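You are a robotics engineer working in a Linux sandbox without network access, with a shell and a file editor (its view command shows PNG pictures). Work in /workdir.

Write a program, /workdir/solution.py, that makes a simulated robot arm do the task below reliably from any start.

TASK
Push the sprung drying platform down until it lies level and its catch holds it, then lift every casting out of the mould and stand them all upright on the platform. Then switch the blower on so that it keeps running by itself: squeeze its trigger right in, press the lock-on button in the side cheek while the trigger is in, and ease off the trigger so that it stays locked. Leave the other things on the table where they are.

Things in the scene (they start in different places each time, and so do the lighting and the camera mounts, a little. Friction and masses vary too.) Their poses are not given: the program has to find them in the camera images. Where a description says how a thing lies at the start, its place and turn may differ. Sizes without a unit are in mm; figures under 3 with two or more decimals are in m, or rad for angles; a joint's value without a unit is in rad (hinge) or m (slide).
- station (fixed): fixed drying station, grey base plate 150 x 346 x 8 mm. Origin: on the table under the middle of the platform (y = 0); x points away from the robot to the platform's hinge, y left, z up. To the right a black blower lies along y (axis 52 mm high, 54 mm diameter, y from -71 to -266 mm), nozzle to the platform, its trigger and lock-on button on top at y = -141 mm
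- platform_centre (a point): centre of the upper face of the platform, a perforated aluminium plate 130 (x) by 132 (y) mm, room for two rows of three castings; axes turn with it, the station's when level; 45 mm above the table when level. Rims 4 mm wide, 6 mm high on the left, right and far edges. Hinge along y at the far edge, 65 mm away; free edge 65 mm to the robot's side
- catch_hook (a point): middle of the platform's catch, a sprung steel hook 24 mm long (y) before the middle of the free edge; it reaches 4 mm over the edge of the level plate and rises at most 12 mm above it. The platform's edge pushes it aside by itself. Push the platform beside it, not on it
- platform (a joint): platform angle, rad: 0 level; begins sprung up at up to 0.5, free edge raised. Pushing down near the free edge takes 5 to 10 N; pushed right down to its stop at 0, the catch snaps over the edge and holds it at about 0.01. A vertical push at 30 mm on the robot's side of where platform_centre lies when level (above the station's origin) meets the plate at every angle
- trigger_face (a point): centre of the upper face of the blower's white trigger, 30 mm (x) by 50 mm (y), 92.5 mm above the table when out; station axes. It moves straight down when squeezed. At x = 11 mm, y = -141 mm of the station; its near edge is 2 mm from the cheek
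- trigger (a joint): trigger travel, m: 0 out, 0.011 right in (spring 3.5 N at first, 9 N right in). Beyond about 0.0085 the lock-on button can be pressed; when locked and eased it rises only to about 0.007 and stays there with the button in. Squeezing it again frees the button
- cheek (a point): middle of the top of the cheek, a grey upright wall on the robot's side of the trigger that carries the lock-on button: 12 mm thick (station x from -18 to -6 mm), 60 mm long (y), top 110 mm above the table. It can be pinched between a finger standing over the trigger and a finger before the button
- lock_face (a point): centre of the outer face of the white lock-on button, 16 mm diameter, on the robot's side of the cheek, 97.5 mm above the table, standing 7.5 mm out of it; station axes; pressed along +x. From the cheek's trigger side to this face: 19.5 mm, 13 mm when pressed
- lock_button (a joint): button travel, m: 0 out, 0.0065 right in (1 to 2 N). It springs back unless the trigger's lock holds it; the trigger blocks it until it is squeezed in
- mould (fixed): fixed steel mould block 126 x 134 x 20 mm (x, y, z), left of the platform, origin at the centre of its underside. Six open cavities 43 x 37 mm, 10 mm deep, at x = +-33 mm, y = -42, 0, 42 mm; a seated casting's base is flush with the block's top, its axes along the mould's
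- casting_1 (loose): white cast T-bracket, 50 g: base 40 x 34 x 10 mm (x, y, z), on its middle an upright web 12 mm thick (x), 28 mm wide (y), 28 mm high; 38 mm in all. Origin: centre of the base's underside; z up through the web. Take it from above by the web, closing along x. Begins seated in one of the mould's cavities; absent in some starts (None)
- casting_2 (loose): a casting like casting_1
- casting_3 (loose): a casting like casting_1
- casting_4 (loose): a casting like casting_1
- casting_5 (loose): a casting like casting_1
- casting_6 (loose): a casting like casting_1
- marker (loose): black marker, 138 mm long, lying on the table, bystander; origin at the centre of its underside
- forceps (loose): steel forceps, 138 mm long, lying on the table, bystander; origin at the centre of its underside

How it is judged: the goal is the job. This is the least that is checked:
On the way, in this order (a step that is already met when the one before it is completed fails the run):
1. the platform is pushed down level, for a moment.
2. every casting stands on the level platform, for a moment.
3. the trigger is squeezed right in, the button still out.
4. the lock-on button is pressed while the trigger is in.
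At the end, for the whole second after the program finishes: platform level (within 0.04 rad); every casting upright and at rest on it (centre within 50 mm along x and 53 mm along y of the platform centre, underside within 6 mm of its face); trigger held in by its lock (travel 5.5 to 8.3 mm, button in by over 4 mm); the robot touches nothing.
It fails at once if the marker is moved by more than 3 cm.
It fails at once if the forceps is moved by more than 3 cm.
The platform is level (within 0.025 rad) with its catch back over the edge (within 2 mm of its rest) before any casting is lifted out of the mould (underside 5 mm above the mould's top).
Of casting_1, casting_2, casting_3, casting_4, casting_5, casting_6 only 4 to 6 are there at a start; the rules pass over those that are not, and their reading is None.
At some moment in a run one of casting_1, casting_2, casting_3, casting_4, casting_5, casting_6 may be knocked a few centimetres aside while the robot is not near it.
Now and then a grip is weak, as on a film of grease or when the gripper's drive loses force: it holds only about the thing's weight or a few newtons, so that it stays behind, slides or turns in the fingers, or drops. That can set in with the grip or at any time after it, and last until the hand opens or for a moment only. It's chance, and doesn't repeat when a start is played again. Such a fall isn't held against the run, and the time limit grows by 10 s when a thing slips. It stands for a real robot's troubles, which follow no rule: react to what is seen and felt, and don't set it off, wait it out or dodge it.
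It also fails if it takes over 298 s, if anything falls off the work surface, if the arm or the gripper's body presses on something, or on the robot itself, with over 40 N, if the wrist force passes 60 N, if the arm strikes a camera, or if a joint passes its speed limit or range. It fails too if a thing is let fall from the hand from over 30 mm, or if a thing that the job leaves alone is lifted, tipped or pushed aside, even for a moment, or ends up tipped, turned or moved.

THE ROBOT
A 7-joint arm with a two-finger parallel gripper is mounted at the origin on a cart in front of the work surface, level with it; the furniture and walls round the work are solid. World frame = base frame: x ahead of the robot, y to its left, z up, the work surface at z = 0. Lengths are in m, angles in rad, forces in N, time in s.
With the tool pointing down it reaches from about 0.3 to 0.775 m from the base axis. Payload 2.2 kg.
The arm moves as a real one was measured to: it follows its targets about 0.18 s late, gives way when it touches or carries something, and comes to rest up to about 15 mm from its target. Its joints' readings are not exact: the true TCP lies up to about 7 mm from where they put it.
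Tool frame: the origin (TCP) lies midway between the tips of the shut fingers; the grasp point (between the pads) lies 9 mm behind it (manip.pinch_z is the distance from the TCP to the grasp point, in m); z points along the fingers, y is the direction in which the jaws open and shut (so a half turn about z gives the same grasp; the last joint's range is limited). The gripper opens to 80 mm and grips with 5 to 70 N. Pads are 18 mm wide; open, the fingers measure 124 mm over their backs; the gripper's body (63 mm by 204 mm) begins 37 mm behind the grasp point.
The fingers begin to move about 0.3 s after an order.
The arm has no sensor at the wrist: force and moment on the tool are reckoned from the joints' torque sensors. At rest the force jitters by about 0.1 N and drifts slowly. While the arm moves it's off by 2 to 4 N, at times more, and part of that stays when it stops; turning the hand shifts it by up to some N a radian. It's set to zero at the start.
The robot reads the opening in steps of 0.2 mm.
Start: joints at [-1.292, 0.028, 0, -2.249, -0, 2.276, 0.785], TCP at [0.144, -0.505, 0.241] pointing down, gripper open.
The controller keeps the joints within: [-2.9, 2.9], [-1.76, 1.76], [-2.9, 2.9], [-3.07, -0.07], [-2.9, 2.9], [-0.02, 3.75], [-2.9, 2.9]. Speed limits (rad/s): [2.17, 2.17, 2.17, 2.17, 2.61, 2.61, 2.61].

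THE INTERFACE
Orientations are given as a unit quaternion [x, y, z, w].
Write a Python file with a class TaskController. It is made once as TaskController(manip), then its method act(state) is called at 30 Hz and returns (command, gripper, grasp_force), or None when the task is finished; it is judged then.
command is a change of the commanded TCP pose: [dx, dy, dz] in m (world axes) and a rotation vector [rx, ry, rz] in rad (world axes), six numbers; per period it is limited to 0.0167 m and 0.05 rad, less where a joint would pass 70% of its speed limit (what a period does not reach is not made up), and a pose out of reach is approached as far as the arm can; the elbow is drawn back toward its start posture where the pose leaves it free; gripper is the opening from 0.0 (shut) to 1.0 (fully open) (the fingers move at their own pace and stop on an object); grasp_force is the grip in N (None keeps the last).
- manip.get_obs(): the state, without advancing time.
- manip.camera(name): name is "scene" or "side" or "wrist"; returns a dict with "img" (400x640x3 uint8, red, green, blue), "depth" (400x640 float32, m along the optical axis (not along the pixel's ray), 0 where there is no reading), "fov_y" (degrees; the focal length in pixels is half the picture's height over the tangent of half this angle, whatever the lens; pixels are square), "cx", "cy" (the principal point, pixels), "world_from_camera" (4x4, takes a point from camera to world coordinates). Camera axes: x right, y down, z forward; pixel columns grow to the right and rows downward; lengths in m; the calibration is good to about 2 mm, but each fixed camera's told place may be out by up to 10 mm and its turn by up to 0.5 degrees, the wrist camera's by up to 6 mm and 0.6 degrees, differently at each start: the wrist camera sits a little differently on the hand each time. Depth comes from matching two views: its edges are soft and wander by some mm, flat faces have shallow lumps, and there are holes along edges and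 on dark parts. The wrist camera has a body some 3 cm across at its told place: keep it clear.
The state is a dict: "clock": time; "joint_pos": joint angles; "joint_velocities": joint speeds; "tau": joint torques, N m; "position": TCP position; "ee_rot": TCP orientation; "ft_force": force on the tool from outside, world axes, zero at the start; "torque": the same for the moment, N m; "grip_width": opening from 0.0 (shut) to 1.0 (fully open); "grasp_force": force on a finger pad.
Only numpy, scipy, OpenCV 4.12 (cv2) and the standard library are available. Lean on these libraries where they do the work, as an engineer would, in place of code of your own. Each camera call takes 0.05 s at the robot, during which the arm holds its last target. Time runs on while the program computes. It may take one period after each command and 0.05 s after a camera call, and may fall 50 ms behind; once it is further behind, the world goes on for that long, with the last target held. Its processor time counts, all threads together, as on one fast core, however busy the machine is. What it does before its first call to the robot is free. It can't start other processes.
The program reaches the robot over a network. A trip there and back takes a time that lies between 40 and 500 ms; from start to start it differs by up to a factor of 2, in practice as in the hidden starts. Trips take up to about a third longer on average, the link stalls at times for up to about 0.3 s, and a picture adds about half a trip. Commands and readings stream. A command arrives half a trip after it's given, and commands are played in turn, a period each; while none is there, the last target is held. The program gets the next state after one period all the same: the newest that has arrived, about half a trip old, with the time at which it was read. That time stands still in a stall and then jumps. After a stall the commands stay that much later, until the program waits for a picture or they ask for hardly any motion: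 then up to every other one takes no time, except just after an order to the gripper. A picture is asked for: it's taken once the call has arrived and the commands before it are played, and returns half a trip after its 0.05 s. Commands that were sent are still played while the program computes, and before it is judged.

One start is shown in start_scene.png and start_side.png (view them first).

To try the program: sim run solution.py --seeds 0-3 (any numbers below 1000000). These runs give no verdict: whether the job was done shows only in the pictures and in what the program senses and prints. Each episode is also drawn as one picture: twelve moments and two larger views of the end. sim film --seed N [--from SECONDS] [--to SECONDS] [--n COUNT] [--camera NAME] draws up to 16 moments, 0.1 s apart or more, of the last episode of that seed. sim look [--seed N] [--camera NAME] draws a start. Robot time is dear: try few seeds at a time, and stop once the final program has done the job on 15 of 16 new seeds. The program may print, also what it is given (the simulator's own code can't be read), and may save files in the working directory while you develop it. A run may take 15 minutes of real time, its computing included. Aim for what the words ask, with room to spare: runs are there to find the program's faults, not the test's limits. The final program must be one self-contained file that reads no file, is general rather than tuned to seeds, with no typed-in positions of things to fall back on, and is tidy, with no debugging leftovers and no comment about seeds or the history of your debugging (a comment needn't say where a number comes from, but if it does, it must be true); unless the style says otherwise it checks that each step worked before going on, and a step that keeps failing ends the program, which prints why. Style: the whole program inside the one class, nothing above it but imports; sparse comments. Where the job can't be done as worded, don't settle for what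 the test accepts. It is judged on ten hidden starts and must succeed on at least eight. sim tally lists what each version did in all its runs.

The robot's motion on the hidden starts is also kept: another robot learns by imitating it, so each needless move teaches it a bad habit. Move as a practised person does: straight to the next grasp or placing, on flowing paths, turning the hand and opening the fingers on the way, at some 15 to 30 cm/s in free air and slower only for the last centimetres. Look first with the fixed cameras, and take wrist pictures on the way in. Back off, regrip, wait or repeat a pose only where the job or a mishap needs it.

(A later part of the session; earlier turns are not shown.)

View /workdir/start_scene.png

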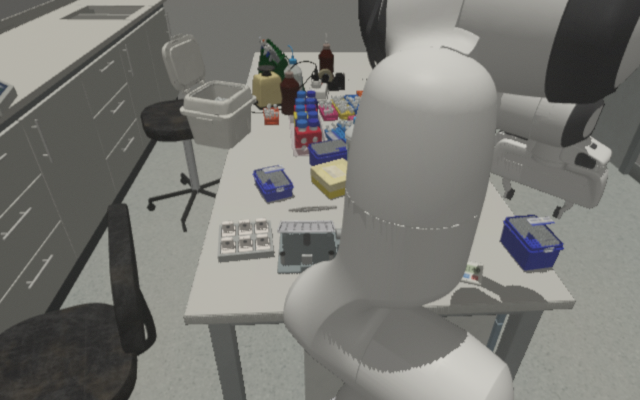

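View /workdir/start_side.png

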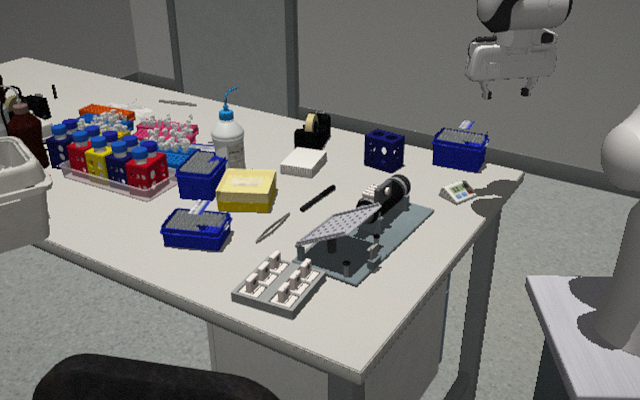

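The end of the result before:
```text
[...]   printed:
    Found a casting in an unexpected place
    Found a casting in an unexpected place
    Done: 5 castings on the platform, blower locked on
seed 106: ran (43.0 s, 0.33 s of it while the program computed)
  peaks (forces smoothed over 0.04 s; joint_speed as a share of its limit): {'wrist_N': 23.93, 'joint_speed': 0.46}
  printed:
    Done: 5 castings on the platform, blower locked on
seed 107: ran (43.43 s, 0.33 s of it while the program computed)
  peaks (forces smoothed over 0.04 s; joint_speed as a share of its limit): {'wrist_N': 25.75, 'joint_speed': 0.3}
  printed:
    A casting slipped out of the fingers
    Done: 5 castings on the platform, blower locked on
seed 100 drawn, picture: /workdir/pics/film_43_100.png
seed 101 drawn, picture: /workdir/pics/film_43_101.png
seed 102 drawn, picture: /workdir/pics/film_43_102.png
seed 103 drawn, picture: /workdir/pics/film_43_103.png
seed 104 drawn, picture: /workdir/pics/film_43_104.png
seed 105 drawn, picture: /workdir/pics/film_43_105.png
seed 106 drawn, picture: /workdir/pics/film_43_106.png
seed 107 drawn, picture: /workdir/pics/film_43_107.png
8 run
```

```bash
cd /workdir; sim run solution.py --seeds 108-115 | grep -v drawn; python3 - <<'E'
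import cv2,glob,numpy as np
for n,r in(('a',range(100,108)),('b',range(108,116))):
    I=[cv2.resize(cv2.imread(glob.glob('pics/film_*_%d.png'%s)[0])[675:],None,fx=.83,fy=.83,interpolation=3) for s in r]
    cv2.imwrite(n+'.png',np.vstack([np.hstack(I[i:i+2]) for i in range(0,8,2)]))
E
```

View /workdir/a.png

View /workdir/b.png

```text
seed 108: ran (42.73 s, 0.33 s of it while the program computed)
  peaks (forces smoothed over 0.04 s; joint_speed as a share of its limit): {'wrist_N': 22.67, 'joint_speed': 0.33}
  printed:
    Done: 5 castings on the platform, blower locked on
seed 109: ran (39.8 s, 0.33 s of it while the program computed)
  peaks (forces smoothed over 0.04 s; joint_speed as a share of its limit): {'wrist_N': 26.03, 'joint_speed': 0.36}
  printed:
    Done: 5 castings on the platform, blower locked on
seed 110: ran (39.52 s, 0.4 s of it while the program computed)
  peaks (forces smoothed over 0.04 s; joint_speed as a share of its limit): {'wrist_N': 28.07, 'joint_speed': 0.28}
  printed:
    Done: 4 castings on the platform, blower locked on
seed 111: ran (36.35 s, 0.33 s of it while the program computed)
  peaks (forces smoothed over 0.04 s; joint_speed as a share of its limit): {'wrist_N': 23.75, 'joint_speed': 0.39}
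  printed:
    Done: 4 castings on the platform, blower locked on
seed 112: ran (43.23 s, 0.32 s of it while the program computed)
  peaks (forces smoothed over 0.04 s; joint_speed as a share of its limit): {'wrist_N': 24.62, 'joint_speed': 0.3}
  printed:
    Done: 5 castings on the platform, blower locked on
seed 113: ran (49.23 s, 0.31 s of it while the program computed)
  peaks (forces smoothed over 0.04 s; joint_speed as a share of its limit): {'wrist_N': 24.29, 'joint_speed': 0.34}
  printed:
    Done: 6 castings on the platform, blower locked on
seed 114: ran (42.18 s, 0.32 s of it while the program computed)
  peaks (forces smoothed over 0.04 s; joint_speed as a share of its limit): {'wrist_N': 23.72, 'joint_speed': 0.33}
  printed:
    Done: 5 castings on the platform, blower locked on
seed 115: ran (44.8 s, 0.42 s of it while the program computed)
  peaks (forces smoothed over 0.04 s; joint_speed as a share of its limit): {'wrist_N': 24.51, 'joint_speed': 0.31}
  printed:
    Something is in the casting's way
    Found a casting in an unexpected place
    Done: 5 castings on the platform, blower locked on
8 run
```

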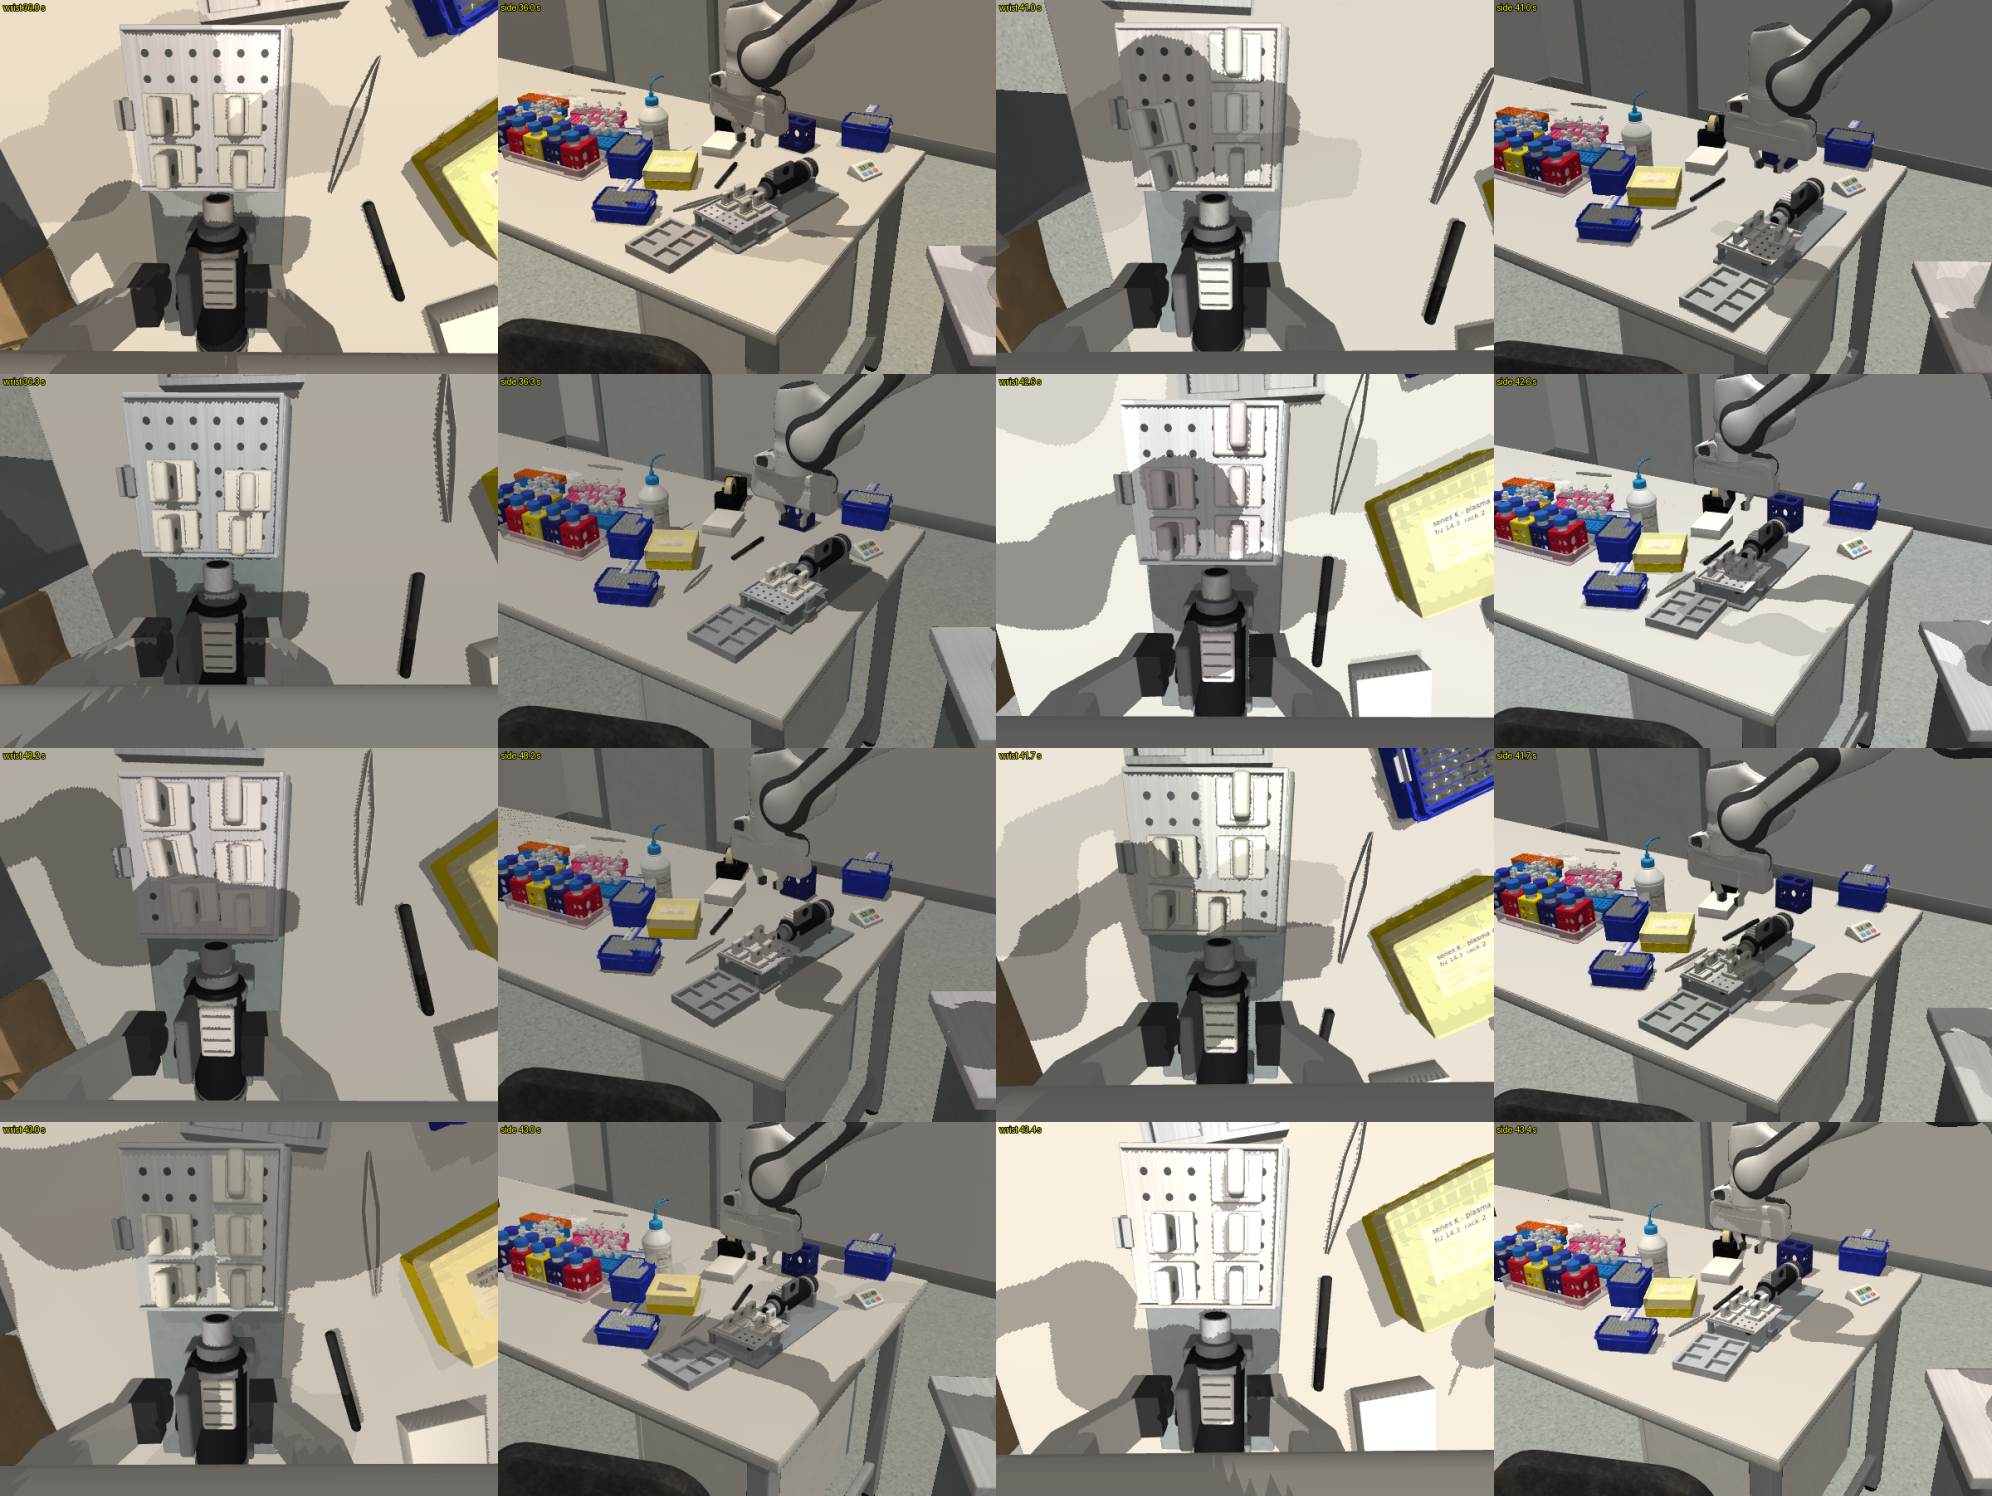

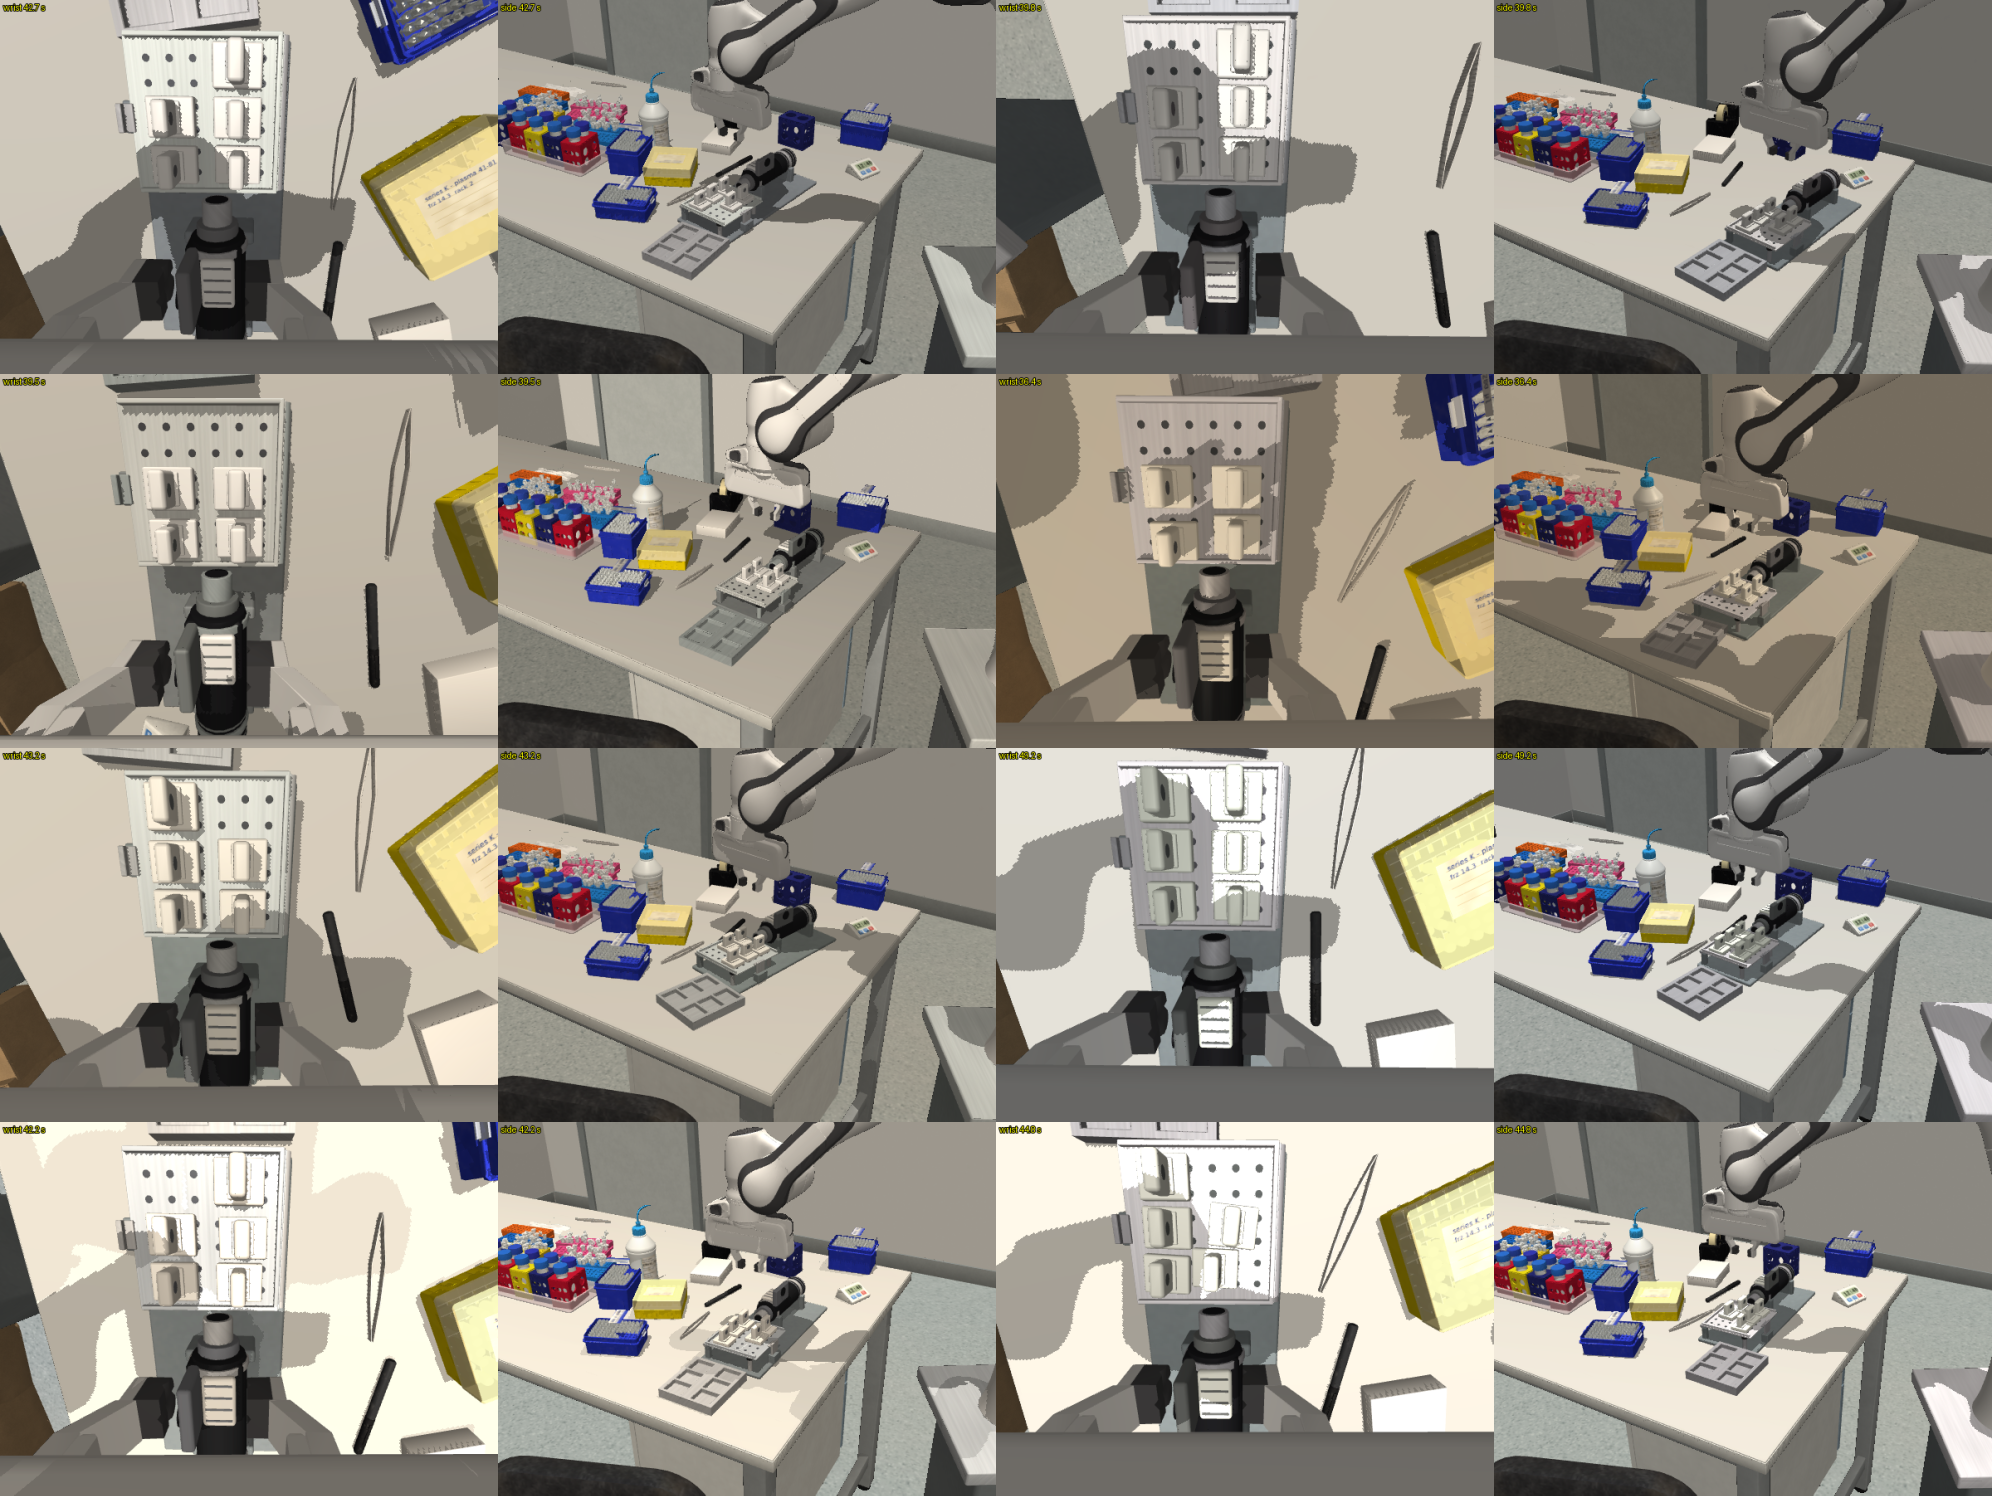

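```bash
cd /workdir; p=$(sim film --seed 110 --from 27 --to 39 --n 16 --camera side | awk '{print $2}'); cp $p a.png; p=$(sim film --seed 110 --from 4 --to 26.5 --n 16 --camera wrist | awk '{print $2}'); cp $p b.png; sim tally | tail -8; grep -n -i 'seed\|debug\|open(' solution.py; wc -l solution.py
```

View /workdir/a.png

View /workdir/b.png

```text
version 3, dev.py: 2 runs, on seeds 0-1; peak wrist force 34 N, highest fall 0 mm, largest shift of a thing to be left alone 0 mm
version 4, dev.py: 2 runs, on seeds 2-3; peak wrist force 25 N, highest fall 0 mm, largest shift of a thing to be left alone 0 mm
version 5, dev.py: 3 runs, on seeds 4-6; peak wrist force 25 N, highest fall 53 mm, largest shift of a thing to be left alone 0 mm
version 6, dev.py: 3 runs, on seeds 5-7; peak wrist force 24 N, highest fall 46 mm, largest shift of a thing to be left alone 0 mm
version 7, dev.py: 6 runs, on seeds 8-13; peak wrist force 27 N, highest fall 0 mm, largest shift of a thing to be left alone 0 mm
version 8, dev.py: 4 runs, on seeds 1-4; peak wrist force 25 N, highest fall 0 mm, largest shift of a thing to be left alone 0 mm
version 9, dev.py: 4 runs, on seeds 14-17; peak wrist force 24 N, highest fall 58 mm, largest shift of a thing to be left alone 0 mm
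version 10, solution.py as it stands: 16 runs, on seeds 100-115; peak wrist force 28 N, highest fall 0 mm, largest shift of a thing to be left alone 0 mm
924 solution.py
```

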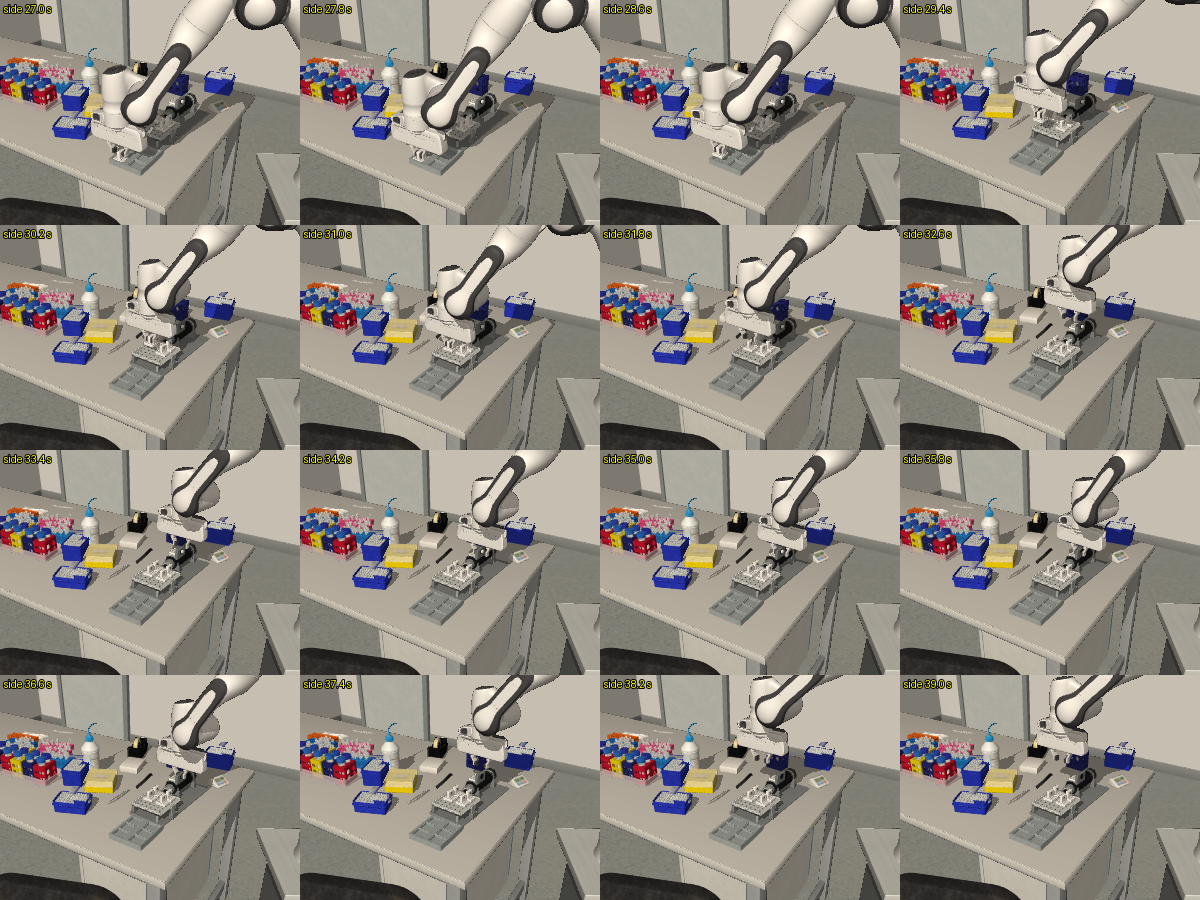

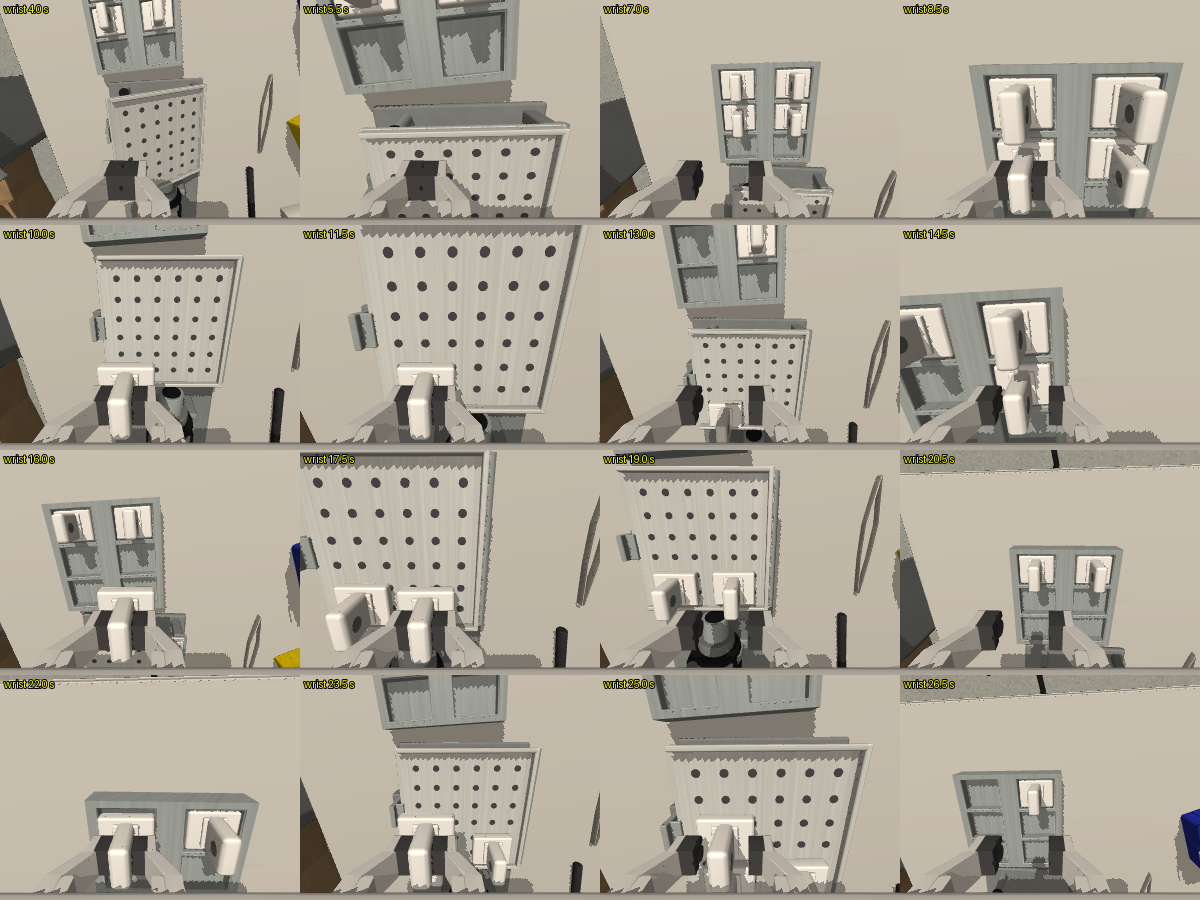

